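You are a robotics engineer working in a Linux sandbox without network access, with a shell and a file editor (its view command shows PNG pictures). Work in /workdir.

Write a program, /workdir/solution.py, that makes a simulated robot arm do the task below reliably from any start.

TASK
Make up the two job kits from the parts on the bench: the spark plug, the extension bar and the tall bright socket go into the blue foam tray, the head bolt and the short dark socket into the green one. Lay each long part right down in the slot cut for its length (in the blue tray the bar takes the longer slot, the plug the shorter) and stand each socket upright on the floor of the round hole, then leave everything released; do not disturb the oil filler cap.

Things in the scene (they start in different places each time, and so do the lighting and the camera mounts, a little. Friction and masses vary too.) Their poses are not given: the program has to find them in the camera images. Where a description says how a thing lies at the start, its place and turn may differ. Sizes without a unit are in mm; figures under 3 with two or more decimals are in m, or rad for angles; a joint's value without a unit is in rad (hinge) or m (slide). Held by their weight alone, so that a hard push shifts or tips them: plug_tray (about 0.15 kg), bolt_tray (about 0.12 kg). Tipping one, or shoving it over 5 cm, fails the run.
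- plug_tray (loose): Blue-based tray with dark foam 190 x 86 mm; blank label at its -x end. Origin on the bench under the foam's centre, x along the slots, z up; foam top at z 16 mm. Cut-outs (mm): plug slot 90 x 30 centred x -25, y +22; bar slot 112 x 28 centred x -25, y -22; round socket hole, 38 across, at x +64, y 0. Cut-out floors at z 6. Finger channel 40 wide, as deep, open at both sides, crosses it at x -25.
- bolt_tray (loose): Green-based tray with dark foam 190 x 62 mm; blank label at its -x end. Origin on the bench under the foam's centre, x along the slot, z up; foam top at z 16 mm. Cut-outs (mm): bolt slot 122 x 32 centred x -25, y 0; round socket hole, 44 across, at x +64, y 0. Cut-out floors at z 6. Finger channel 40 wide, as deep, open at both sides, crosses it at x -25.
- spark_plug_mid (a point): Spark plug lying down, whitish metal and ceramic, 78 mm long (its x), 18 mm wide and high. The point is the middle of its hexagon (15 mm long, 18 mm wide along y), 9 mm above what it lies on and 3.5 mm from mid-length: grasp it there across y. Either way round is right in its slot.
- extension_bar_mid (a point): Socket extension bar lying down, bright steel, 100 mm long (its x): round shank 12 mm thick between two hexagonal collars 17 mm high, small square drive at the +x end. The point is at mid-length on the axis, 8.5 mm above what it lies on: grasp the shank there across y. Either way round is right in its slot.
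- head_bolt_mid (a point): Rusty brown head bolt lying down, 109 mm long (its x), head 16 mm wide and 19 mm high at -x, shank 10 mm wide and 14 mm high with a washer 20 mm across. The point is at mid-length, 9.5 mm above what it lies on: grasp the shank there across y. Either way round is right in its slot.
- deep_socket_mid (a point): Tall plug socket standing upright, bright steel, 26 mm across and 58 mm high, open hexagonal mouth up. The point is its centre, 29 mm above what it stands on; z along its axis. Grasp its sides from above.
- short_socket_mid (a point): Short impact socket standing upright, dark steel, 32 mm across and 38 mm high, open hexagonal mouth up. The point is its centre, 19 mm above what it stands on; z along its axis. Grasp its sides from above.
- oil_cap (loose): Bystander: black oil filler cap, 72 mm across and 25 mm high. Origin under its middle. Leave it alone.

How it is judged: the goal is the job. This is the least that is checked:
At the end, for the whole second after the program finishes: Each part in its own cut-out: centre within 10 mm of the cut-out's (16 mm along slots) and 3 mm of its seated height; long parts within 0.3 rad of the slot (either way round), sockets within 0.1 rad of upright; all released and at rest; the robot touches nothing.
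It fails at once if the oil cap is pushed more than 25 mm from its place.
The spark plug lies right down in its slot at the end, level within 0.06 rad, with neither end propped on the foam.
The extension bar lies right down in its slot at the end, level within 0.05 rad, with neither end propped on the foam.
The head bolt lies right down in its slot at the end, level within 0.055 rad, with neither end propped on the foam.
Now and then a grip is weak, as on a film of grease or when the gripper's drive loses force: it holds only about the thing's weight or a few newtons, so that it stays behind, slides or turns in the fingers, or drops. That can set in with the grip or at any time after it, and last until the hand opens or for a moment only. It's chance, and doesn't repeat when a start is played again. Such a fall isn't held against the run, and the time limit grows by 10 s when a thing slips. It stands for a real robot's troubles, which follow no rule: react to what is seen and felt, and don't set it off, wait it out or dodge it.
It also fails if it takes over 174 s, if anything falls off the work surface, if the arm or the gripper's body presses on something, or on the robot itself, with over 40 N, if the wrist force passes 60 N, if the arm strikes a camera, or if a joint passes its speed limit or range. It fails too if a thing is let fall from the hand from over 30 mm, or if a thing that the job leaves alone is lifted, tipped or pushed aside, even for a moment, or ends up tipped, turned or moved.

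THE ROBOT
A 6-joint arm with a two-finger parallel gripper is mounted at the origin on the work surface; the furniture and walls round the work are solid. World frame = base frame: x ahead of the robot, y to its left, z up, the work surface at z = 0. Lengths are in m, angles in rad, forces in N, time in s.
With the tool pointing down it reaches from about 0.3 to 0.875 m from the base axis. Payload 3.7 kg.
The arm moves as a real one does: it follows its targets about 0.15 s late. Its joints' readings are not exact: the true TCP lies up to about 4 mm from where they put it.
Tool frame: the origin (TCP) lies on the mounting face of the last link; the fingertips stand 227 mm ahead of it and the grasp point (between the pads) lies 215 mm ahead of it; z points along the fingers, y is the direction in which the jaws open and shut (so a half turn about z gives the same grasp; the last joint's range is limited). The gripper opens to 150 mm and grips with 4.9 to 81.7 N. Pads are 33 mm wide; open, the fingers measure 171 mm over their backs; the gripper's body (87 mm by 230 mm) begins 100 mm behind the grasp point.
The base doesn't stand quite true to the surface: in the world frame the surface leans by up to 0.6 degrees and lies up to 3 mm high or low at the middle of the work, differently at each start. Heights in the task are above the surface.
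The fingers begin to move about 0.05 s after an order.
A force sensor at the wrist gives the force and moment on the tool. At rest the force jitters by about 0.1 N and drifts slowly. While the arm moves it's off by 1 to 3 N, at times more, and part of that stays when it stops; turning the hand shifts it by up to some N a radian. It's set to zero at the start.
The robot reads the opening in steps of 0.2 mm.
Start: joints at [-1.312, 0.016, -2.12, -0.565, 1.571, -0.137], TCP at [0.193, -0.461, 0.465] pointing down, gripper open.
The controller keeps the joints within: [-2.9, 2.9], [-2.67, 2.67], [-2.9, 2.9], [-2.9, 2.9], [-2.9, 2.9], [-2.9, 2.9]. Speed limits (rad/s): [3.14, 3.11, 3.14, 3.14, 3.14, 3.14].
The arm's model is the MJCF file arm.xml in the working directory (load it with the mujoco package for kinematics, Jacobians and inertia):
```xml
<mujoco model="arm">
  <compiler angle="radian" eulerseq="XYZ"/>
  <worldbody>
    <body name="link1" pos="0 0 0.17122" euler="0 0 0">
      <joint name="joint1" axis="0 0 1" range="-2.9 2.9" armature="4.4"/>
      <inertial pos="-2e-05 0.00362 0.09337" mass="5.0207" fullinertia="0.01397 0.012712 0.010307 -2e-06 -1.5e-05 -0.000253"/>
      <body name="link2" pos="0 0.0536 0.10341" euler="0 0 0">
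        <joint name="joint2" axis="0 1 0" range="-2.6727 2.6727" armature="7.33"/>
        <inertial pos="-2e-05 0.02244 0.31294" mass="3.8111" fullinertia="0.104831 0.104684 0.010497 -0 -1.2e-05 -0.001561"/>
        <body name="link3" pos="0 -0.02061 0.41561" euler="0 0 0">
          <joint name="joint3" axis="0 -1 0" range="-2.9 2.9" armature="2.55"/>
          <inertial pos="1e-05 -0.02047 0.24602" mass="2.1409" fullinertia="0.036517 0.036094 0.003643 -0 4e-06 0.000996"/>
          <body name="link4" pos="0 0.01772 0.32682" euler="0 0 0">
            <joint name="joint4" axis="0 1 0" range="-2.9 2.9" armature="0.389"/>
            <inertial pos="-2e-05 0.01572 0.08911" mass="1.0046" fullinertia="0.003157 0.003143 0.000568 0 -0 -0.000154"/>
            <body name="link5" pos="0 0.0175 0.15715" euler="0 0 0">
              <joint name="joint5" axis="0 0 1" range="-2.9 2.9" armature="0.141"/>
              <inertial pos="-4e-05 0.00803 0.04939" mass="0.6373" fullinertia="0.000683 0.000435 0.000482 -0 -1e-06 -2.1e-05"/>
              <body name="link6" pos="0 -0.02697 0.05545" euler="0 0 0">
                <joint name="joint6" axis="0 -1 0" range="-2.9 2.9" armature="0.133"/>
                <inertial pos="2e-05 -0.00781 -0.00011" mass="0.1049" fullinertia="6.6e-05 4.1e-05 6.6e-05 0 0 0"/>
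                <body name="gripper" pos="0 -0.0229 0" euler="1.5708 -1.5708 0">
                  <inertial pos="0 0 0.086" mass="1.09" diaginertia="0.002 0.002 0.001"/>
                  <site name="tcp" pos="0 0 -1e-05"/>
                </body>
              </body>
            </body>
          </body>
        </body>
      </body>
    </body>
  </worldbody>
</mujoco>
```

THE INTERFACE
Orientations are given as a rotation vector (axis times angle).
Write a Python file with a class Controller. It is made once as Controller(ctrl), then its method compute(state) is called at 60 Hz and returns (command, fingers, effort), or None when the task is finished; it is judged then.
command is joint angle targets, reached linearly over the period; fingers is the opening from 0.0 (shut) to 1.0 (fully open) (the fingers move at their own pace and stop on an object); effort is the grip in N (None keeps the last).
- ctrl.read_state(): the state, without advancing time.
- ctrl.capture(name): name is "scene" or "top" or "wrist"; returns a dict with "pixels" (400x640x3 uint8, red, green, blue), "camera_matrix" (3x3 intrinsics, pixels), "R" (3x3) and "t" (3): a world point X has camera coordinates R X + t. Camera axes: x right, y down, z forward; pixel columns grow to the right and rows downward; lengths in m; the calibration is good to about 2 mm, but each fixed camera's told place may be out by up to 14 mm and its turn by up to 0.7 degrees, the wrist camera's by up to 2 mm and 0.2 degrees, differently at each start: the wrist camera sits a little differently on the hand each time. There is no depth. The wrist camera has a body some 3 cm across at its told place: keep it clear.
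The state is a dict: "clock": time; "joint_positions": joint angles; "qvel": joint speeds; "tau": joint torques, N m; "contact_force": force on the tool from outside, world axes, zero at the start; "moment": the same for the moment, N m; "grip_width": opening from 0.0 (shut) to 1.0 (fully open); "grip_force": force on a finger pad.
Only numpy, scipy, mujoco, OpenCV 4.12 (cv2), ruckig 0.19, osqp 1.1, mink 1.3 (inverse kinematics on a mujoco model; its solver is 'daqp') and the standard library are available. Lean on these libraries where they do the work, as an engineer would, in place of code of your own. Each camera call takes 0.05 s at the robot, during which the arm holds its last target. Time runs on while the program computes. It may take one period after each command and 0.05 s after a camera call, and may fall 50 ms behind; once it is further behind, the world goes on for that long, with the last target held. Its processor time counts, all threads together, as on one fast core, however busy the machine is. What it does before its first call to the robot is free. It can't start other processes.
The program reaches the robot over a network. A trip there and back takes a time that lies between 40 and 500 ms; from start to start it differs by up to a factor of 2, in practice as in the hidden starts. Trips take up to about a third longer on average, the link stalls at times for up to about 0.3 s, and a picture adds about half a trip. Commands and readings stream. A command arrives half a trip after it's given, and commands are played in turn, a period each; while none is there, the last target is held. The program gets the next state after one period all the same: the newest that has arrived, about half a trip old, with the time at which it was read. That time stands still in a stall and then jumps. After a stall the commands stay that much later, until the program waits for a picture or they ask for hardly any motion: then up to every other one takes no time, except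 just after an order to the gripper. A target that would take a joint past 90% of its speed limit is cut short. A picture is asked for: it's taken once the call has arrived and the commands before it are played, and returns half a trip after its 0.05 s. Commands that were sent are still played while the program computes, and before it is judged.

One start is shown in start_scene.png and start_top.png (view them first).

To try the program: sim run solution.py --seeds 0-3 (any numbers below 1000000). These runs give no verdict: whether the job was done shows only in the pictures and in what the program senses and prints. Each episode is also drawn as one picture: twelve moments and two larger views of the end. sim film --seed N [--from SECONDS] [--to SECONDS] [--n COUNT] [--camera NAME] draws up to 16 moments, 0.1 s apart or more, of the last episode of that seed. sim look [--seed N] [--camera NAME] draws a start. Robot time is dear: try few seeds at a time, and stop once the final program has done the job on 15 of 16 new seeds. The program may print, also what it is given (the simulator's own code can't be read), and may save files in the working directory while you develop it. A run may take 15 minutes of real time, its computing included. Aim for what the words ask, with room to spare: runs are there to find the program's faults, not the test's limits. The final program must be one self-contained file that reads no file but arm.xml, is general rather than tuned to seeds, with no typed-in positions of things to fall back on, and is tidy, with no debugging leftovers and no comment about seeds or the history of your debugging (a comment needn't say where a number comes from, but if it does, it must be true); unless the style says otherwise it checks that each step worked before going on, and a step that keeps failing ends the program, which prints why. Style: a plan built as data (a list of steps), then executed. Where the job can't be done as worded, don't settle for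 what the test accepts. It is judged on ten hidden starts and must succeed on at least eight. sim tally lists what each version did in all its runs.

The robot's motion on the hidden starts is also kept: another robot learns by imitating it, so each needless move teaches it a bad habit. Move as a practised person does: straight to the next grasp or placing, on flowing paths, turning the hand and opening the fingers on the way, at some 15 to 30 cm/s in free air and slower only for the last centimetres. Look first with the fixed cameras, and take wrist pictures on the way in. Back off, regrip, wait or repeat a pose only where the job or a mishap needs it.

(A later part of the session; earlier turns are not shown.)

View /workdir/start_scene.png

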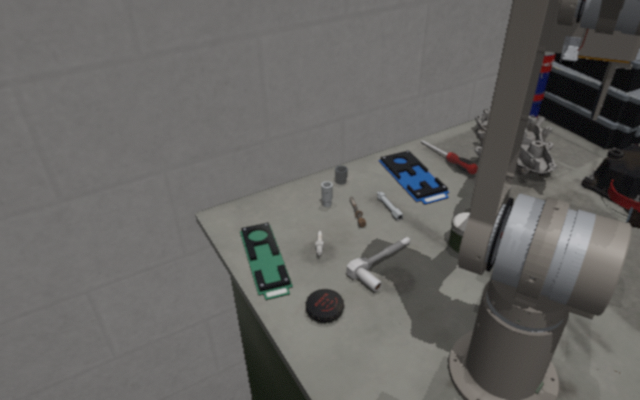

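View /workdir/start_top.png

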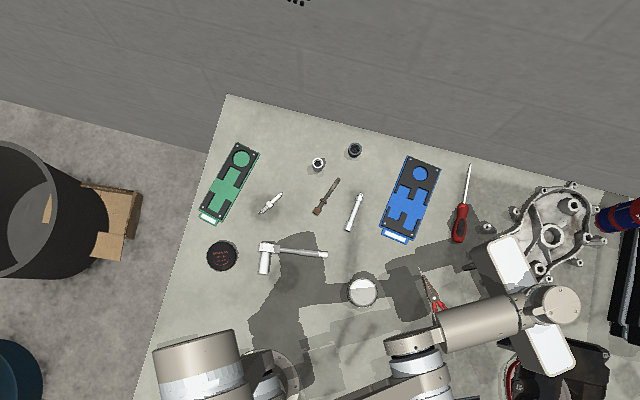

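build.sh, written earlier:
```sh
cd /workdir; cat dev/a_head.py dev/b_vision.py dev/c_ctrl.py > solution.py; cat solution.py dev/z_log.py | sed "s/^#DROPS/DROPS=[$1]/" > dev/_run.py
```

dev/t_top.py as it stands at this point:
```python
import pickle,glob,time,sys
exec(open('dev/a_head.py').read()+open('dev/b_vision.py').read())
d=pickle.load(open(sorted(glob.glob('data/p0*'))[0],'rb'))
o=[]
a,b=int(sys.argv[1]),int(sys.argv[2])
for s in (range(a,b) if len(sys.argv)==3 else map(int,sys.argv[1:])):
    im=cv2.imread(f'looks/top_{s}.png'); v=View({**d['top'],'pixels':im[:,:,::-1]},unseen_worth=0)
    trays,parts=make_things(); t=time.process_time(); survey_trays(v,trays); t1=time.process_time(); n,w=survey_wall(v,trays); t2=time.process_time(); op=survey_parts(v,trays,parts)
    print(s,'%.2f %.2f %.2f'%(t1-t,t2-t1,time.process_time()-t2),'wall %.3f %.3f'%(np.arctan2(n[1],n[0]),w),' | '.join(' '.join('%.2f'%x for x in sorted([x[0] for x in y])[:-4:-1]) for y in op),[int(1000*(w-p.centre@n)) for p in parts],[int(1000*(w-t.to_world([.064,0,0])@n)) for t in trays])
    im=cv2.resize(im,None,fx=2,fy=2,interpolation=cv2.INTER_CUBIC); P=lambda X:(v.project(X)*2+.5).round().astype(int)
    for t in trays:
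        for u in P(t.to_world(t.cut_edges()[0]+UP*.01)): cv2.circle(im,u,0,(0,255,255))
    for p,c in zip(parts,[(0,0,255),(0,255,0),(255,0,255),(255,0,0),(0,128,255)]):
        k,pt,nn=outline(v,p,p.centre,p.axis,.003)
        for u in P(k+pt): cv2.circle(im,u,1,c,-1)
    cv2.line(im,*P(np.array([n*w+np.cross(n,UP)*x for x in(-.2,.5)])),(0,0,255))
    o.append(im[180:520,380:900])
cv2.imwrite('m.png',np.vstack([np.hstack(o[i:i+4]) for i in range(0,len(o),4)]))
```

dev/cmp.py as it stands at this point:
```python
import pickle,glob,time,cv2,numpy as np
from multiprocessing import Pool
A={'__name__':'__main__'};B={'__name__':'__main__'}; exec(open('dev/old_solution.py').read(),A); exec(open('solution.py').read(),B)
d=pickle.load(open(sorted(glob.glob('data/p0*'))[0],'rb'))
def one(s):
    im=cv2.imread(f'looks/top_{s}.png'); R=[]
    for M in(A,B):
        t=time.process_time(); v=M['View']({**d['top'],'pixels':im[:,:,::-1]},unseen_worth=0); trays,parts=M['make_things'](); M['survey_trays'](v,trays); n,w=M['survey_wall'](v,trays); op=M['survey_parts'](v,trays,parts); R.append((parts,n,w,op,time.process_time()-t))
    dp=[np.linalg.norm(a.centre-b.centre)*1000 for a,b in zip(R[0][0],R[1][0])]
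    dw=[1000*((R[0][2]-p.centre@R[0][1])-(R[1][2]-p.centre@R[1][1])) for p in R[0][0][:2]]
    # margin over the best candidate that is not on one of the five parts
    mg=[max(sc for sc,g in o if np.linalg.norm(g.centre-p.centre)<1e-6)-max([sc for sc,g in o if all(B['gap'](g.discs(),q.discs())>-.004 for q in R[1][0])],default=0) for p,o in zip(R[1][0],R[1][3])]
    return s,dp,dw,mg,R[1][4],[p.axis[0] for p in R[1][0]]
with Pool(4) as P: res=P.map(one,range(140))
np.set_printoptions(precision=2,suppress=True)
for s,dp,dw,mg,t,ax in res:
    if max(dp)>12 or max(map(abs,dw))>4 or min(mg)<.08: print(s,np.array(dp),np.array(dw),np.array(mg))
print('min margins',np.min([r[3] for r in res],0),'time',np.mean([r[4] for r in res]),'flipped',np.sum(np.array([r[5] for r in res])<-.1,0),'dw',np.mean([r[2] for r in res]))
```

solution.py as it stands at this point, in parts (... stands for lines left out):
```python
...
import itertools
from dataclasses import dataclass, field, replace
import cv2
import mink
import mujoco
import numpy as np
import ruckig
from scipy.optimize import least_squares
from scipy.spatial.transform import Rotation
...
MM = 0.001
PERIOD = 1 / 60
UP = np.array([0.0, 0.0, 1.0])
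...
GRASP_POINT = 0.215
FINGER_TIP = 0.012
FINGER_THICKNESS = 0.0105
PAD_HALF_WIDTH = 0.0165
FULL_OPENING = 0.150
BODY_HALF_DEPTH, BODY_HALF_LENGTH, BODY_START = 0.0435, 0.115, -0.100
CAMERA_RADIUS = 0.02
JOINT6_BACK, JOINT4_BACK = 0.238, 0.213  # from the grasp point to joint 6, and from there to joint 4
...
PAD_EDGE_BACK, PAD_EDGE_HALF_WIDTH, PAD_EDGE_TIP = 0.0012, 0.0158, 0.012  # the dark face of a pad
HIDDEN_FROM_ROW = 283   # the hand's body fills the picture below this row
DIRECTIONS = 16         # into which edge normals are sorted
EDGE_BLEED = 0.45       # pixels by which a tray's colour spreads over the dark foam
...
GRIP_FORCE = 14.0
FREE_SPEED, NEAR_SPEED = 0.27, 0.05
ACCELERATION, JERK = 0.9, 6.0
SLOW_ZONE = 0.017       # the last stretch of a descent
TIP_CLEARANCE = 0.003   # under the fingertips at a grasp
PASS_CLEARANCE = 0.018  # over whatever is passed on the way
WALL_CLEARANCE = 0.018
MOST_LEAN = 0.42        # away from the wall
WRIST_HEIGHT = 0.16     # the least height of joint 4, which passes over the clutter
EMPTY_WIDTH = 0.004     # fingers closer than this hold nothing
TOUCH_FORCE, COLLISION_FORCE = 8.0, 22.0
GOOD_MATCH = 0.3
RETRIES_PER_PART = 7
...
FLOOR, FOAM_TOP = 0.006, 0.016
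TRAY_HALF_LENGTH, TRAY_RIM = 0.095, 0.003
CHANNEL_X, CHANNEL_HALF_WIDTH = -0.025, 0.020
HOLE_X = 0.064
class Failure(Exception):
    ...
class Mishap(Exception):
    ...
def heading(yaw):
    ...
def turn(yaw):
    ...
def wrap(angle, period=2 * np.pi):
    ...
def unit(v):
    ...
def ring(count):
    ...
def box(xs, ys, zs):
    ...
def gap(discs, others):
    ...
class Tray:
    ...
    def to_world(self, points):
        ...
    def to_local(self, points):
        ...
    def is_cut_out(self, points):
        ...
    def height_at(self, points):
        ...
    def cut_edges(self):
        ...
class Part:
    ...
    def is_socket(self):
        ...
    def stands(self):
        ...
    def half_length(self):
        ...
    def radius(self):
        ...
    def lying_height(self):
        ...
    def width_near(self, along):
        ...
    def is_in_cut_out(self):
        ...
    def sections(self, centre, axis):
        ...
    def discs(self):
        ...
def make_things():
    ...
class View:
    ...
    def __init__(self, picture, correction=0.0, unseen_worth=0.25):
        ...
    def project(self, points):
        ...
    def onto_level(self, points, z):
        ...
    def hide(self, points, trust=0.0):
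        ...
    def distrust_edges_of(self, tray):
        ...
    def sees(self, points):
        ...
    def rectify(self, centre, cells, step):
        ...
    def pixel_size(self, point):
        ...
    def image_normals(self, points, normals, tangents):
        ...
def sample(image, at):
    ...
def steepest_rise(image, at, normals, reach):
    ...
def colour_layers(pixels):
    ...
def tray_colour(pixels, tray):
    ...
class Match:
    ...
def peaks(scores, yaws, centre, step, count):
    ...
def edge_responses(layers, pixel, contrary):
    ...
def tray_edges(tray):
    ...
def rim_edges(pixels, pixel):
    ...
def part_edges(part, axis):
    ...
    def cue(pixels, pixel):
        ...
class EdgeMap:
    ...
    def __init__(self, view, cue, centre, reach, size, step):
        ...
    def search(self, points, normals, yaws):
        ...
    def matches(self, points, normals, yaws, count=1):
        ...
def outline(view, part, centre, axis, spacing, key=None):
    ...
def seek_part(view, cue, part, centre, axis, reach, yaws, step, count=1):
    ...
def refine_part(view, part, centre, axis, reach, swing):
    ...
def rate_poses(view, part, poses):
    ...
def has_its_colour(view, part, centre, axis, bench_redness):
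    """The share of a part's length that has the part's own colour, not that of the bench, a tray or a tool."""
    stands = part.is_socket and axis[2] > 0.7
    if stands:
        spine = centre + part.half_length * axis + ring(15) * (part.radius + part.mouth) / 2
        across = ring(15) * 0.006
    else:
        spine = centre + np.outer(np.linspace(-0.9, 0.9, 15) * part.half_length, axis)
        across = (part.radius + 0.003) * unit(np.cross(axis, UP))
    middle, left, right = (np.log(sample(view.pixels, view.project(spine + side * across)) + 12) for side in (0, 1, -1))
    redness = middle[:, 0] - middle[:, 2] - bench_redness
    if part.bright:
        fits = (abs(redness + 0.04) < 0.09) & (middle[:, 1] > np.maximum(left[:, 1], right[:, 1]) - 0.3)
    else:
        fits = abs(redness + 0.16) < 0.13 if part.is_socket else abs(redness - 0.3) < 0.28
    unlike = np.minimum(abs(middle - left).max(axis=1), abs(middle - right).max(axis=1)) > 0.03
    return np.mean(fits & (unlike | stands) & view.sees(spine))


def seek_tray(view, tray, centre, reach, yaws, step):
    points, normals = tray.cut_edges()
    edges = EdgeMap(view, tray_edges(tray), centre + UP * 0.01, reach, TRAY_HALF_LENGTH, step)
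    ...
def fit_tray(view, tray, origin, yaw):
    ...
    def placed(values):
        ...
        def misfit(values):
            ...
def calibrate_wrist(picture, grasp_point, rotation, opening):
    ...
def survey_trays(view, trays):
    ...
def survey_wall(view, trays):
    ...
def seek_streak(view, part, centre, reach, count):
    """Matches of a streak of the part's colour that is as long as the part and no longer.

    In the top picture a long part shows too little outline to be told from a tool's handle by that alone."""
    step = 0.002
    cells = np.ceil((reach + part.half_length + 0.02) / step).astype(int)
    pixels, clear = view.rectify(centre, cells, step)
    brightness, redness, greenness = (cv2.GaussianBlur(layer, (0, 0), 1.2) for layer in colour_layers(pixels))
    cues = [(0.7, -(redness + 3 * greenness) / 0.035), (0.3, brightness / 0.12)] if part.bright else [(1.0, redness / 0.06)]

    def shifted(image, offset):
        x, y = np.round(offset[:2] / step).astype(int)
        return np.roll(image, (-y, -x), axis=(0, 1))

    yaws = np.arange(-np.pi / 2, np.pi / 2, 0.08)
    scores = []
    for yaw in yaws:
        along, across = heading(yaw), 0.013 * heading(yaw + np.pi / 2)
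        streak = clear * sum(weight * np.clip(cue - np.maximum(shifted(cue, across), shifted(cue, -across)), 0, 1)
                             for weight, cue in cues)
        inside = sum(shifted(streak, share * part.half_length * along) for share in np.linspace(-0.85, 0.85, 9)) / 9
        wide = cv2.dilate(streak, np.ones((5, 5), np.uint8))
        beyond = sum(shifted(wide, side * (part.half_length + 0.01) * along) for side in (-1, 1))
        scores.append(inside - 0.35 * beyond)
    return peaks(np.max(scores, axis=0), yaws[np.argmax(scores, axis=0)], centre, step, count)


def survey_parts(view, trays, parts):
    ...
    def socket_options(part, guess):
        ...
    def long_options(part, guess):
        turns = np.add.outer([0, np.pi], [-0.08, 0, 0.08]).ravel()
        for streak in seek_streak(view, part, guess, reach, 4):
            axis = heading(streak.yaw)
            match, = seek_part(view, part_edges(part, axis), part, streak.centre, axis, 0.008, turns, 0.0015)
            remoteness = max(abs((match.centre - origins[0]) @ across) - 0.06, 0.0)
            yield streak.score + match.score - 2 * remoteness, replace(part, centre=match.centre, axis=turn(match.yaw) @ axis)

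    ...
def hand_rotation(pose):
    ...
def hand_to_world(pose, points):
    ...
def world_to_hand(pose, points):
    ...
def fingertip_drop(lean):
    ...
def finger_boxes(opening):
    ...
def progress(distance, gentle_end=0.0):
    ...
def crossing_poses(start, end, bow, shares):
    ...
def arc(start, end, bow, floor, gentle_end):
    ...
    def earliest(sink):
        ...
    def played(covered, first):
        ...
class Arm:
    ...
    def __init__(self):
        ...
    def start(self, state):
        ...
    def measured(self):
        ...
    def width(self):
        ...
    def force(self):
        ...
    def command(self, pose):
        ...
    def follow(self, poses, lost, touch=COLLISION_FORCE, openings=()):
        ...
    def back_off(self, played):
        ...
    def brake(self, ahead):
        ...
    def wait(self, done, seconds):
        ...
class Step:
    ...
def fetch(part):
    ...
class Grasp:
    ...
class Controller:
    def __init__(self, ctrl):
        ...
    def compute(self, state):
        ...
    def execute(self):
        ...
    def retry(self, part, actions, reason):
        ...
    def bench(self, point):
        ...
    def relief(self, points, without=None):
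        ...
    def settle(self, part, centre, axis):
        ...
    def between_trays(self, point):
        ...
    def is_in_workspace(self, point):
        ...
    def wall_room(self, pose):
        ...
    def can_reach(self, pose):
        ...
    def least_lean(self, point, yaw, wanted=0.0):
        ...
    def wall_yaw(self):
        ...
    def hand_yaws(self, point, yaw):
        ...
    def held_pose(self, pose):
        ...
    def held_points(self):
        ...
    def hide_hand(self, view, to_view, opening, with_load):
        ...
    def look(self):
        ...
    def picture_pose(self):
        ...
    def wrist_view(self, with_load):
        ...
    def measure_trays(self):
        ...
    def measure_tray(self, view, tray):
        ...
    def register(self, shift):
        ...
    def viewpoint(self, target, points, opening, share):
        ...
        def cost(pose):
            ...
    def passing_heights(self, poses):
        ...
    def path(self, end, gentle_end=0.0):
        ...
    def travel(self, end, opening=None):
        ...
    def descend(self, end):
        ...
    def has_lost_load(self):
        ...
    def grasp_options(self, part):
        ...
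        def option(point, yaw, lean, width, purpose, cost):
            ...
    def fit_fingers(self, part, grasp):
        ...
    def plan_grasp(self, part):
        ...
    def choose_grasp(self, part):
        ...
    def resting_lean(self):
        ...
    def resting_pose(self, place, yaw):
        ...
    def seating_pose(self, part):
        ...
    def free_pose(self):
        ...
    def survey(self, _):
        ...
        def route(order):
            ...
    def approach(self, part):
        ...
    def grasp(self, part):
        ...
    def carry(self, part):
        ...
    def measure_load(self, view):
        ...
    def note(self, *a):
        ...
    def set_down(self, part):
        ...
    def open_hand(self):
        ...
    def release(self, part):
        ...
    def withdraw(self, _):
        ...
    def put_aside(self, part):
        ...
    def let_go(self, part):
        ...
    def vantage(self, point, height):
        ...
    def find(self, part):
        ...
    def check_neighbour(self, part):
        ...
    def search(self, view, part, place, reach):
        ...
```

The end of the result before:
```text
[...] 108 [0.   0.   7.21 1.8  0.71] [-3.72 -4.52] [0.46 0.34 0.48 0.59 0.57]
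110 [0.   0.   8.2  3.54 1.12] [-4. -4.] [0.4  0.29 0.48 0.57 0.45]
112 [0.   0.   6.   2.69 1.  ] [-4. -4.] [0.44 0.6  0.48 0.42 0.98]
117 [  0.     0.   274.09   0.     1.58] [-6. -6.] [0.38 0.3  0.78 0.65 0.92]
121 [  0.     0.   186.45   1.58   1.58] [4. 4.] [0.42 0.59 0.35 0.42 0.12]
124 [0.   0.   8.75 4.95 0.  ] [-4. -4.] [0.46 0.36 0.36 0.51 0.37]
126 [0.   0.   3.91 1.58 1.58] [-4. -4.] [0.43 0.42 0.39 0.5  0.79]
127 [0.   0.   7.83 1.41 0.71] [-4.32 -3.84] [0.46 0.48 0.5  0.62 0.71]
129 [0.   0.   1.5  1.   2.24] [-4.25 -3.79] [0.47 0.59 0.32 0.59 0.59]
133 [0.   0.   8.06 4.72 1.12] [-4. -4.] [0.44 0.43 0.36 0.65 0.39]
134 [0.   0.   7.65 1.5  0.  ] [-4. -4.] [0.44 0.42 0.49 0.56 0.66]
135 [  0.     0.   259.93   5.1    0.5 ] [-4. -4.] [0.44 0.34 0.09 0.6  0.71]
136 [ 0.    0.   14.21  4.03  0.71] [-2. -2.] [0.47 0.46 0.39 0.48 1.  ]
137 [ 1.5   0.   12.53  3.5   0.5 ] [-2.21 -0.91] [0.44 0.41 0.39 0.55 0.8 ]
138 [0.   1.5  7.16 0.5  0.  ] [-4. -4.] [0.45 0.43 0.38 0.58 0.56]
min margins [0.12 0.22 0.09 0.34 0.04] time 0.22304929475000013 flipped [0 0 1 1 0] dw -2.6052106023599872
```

```bash
cd /workdir; python dev/t_top.py 94 106 117 121 135 60 86 36 | cut -c1-170
```

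View /workdir/m.png

```text
94 0.04 0.03 0.21 wall -0.285 0.701 0.46 0.37 0.27 | 0.54 0.25 0.25 | 1.30 1.12 1.08 | 1.49 0.97 0.94 | 1.34 0.93 0.82 [117, 59, 186, 242, 240] [151, 90]
106 0.04 0.03 0.17 wall -0.260 0.669 0.39 0.35 0.26 | 0.56 0.28 0.27 | 1.34 0.85 0.76 | 0.93 0.93 0.84 | 1.46 0.77 0.37 [134, 112, 218, 343, 170] [154, 111]
117 0.03 0.03 0.19 wall -0.292 0.694 0.38 0.37 0.27 | 0.54 0.24 0.23 | 1.33 1.10 0.98 | 1.51 1.02 1.01 | 1.37 0.77 0.72 [54, 124, 194, 205, 211] [77, 83]
121 0.03 0.03 0.16 wall -0.268 0.671 0.42 0.34 0.26 | 0.59 0.26 0.22 | 1.24 1.04 0.89 | 1.40 0.97 0.91 | 1.22 1.11 0.70 [47, 54, 180, 242, 238] [74, 154]
135 0.03 0.03 0.13 wall -0.282 0.697 0.44 0.36 0.26 | 0.59 0.27 0.25 | 1.10 1.05 0.89 | 1.48 0.88 0.85 | 1.10 0.38 0.32 [114, 64, 378, 236, 216] [135, 70]
60 0.03 0.03 0.17 wall -0.268 0.699 0.46 0.37 0.24 | 0.63 0.26 0.25 | 1.36 1.05 0.89 | 1.42 1.03 0.86 | 1.12 1.08 0.68 [95, 57, 161, 246, 256] [138, 78]
86 0.03 0.03 0.17 wall -0.300 0.701 0.46 0.35 0.26 | 0.71 0.25 0.22 | 1.22 1.05 1.02 | 1.50 0.95 0.85 | 1.22 1.03 0.55 [99, 103, 173, 251, 211] [77, 141]
36 0.03 0.03 0.18 wall -0.309 0.674 0.51 0.30 0.25 | 0.65 0.26 0.21 | 1.30 0.97 0.94 | 1.48 1.01 0.94 | 1.28 1.00 0.61 [68, 109, 190, 181, 167] [79, 136]
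```

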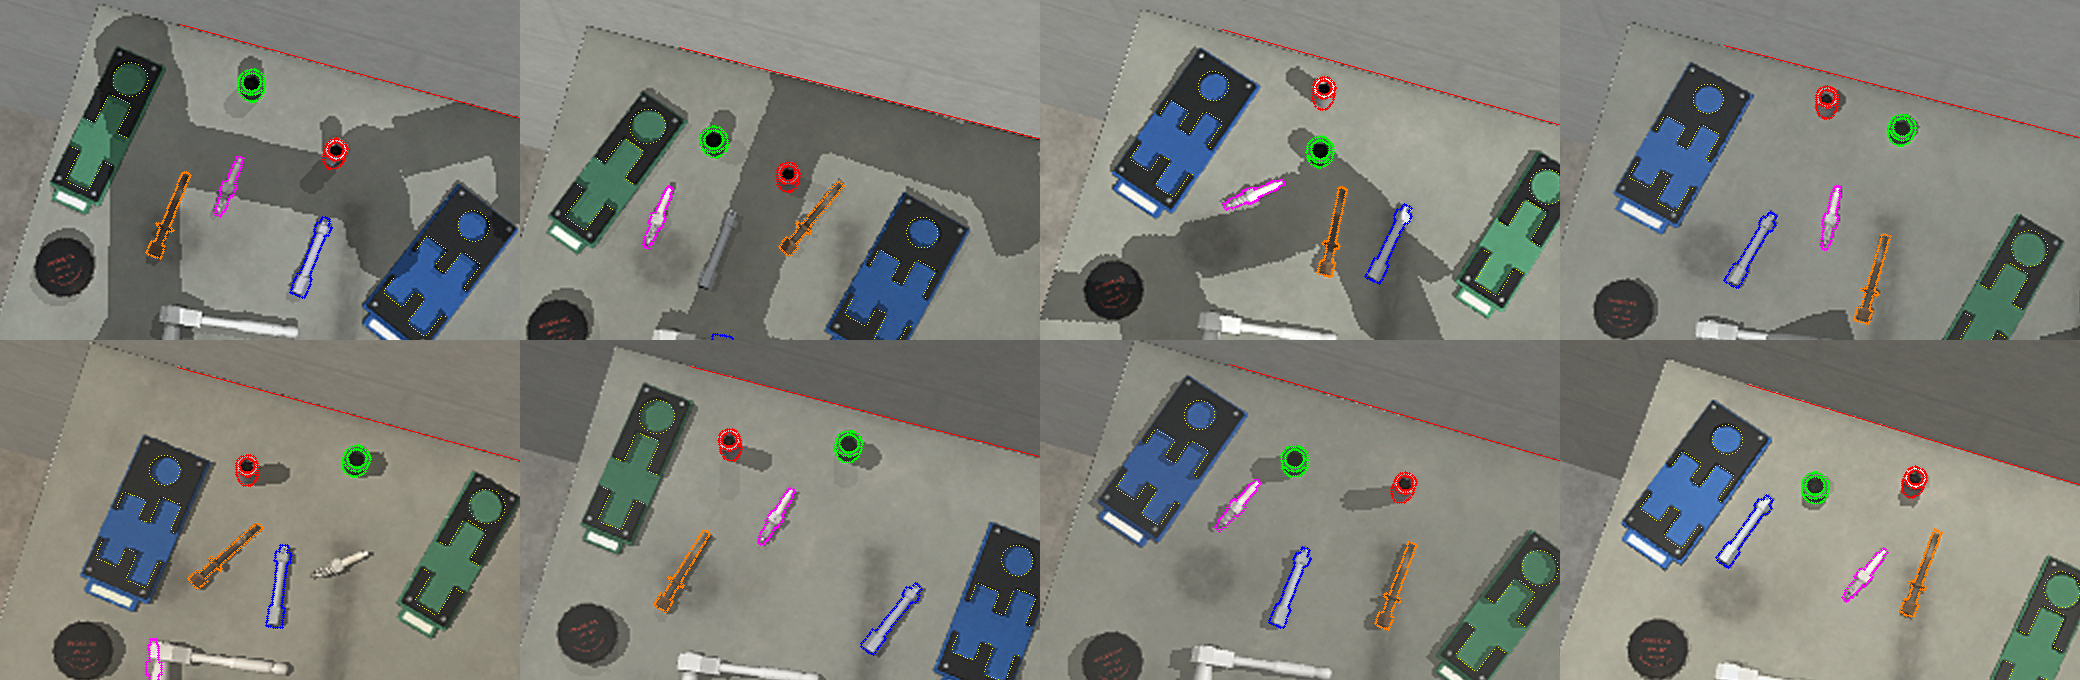

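```bash
cd /workdir; cp solution.py dev/old_solution.py; python - <<'E'
s=open('dev/b_vision.py').read()
a=s.index("    cues = [(0.7"); b=s.index("    def shifted(image")
s=s[:a]+'''    if part.bright:
        steeliness = -(redness + 2 * greenness)
        cues = [(0.65, steeliness / 0.03), (0.35, brightness / 0.12)]
        smooth = cv2.GaussianBlur(steeliness, (0, 0), 1.2)
        _, labels, stats, _ = cv2.connectedComponentsWithStats(np.uint8((smooth > np.median(smooth) + 0.025) & (clear > 0.9)))
        too_big = np.hypot(stats[:, cv2.CC_STAT_WIDTH], stats[:, cv2.CC_STAT_HEIGHT]) * step > 0.15
        clear = np.where(too_big[labels] & (labels > 0), 0.6 * clear, clear)
    else:
        cues = [(1.0, redness / 0.06)]

'''+s[b:]
s=s.replace("""        wide = cv2.dilate(streak, np.ones((5, 5), np.uint8))
""","""        wide = cv2.dilate(cv2.erode(streak, np.ones((3, 3), np.uint8)), np.ones((7, 7), np.uint8))
""").replace("for streak in seek_streak(view, part, guess, reach, 4)","for streak in seek_streak(view, part, guess, reach, 5)")
open('dev/b_vision.py','w').write(s)
E
sed -i 's/max(dp)>12 or max(map(abs,dw))>4 or min(mg)<.08/max(dp)>16 or min(mg)<.15/' dev/cmp.py; sh dev/build.sh; python dev/cmp.py
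```

```text
21 [0. 0. 1. 0. 0.] [0. 0.] [0.47 0.42 1.41 1.48 0.1 ]
60 [0.   0.   1.12 0.71 0.  ] [0. 0.] [0.46 0.38 0.9  1.47 0.03]
106 [  0.     0.     1.   128.08   0.  ] [0. 0.] [0.39 0.29 0.86 0.58 1.04]
111 [0.   0.   0.   1.12 0.  ] [0. 0.] [0.12 0.31 0.8  1.61 0.59]
121 [0. 0. 0. 0. 0.] [0. 0.] [0.42 0.59 0.76 1.44 0.13]
135 [  0.     0.   258.74   1.     0.  ] [0. 0.] [0.44 0.34 0.63 1.51 0.74]
min margins [0.12 0.22 0.55 0.58 0.03] time 0.25527004489285715 flipped [0 0 0 0 0] dw 0.0
```

```bash
cd /workdir; python - <<'E'
import pickle,glob
exec(open('solution.py').read())
d=pickle.load(open(sorted(glob.glob('data/p0*'))[0],'rb'));o=[]
for s in (21,60,121,111,106,135):
    im=cv2.imread(f'looks/top_{s}.png'); v=View({**d['top'],'pixels':im[:,:,::-1]},unseen_worth=0); trays,parts=make_things(); survey_trays(v,trays); op=survey_parts(v,trays,parts)
    im=cv2.resize(im,None,fx=2,fy=2,interpolation=cv2.INTER_CUBIC)
    for sc,p in (op[4][:3] if s in(21,60,121) else op[0] if s==111 else [(0,p) for p in parts]):
        k,pt,nn=outline(v,p,p.centre,p.axis,.005)
        for u in (v.project(k+pt)*2).round().astype(int): cv2.circle(im,u,1,(0,0,255),-1)
        cv2.putText(im,'%.2f'%sc,u+5,0,.5,(0,255,255))
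    o.append(im[180:600,360:960])
cv2.imwrite('m.png',np.vstack([np.hstack(o[:3]),np.hstack(o[3:])]))
E
```

View /workdir/m.png

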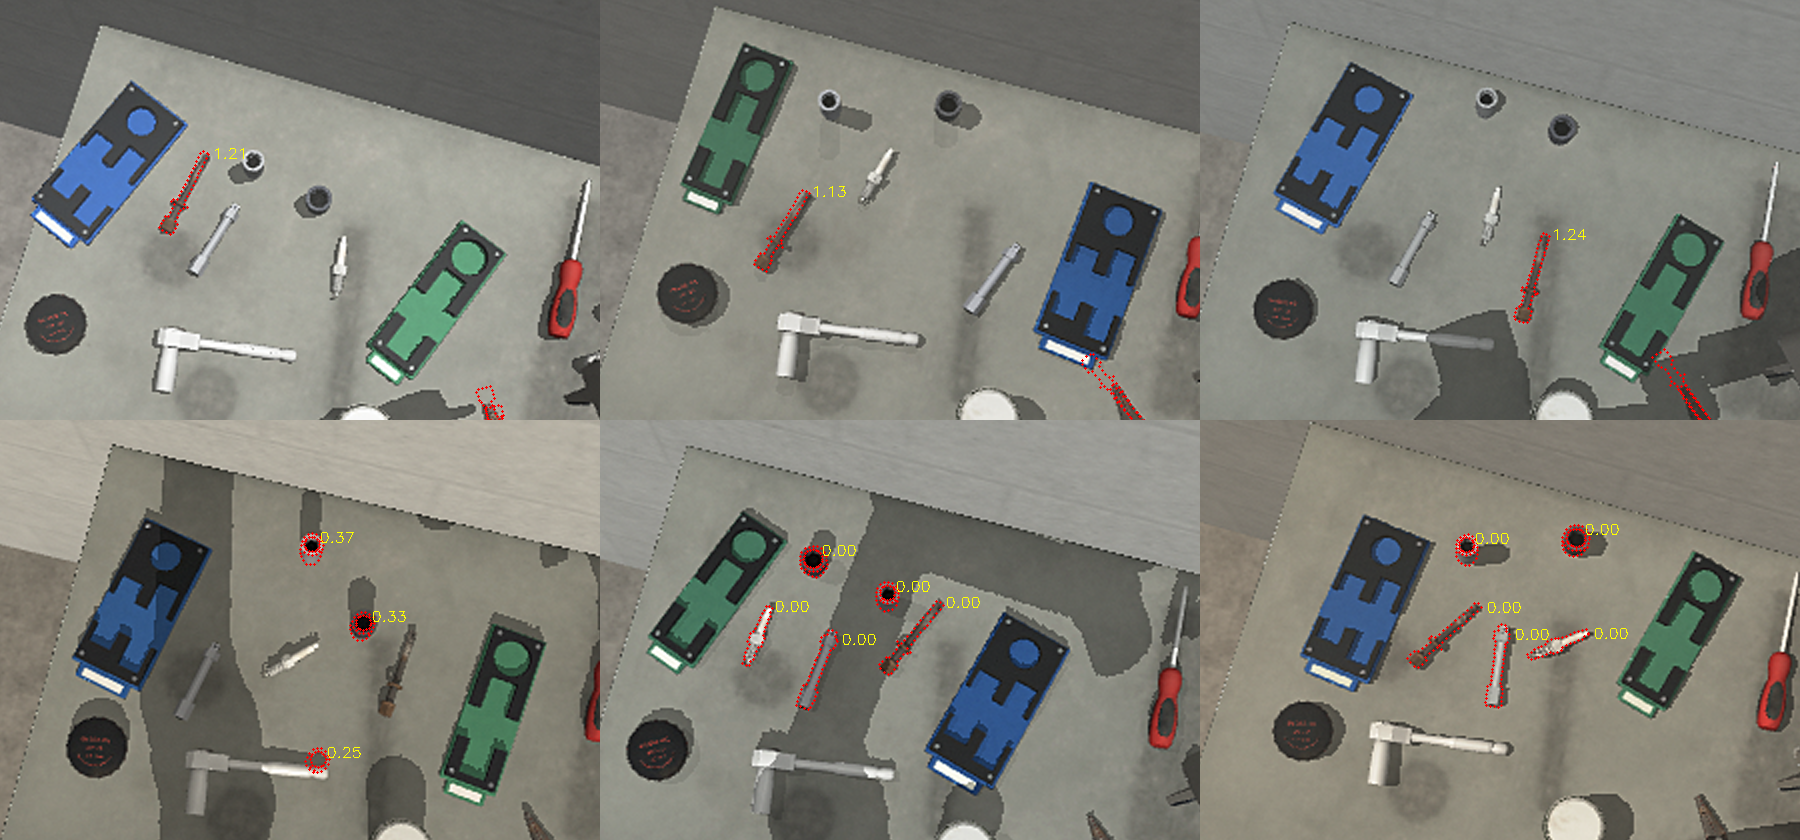

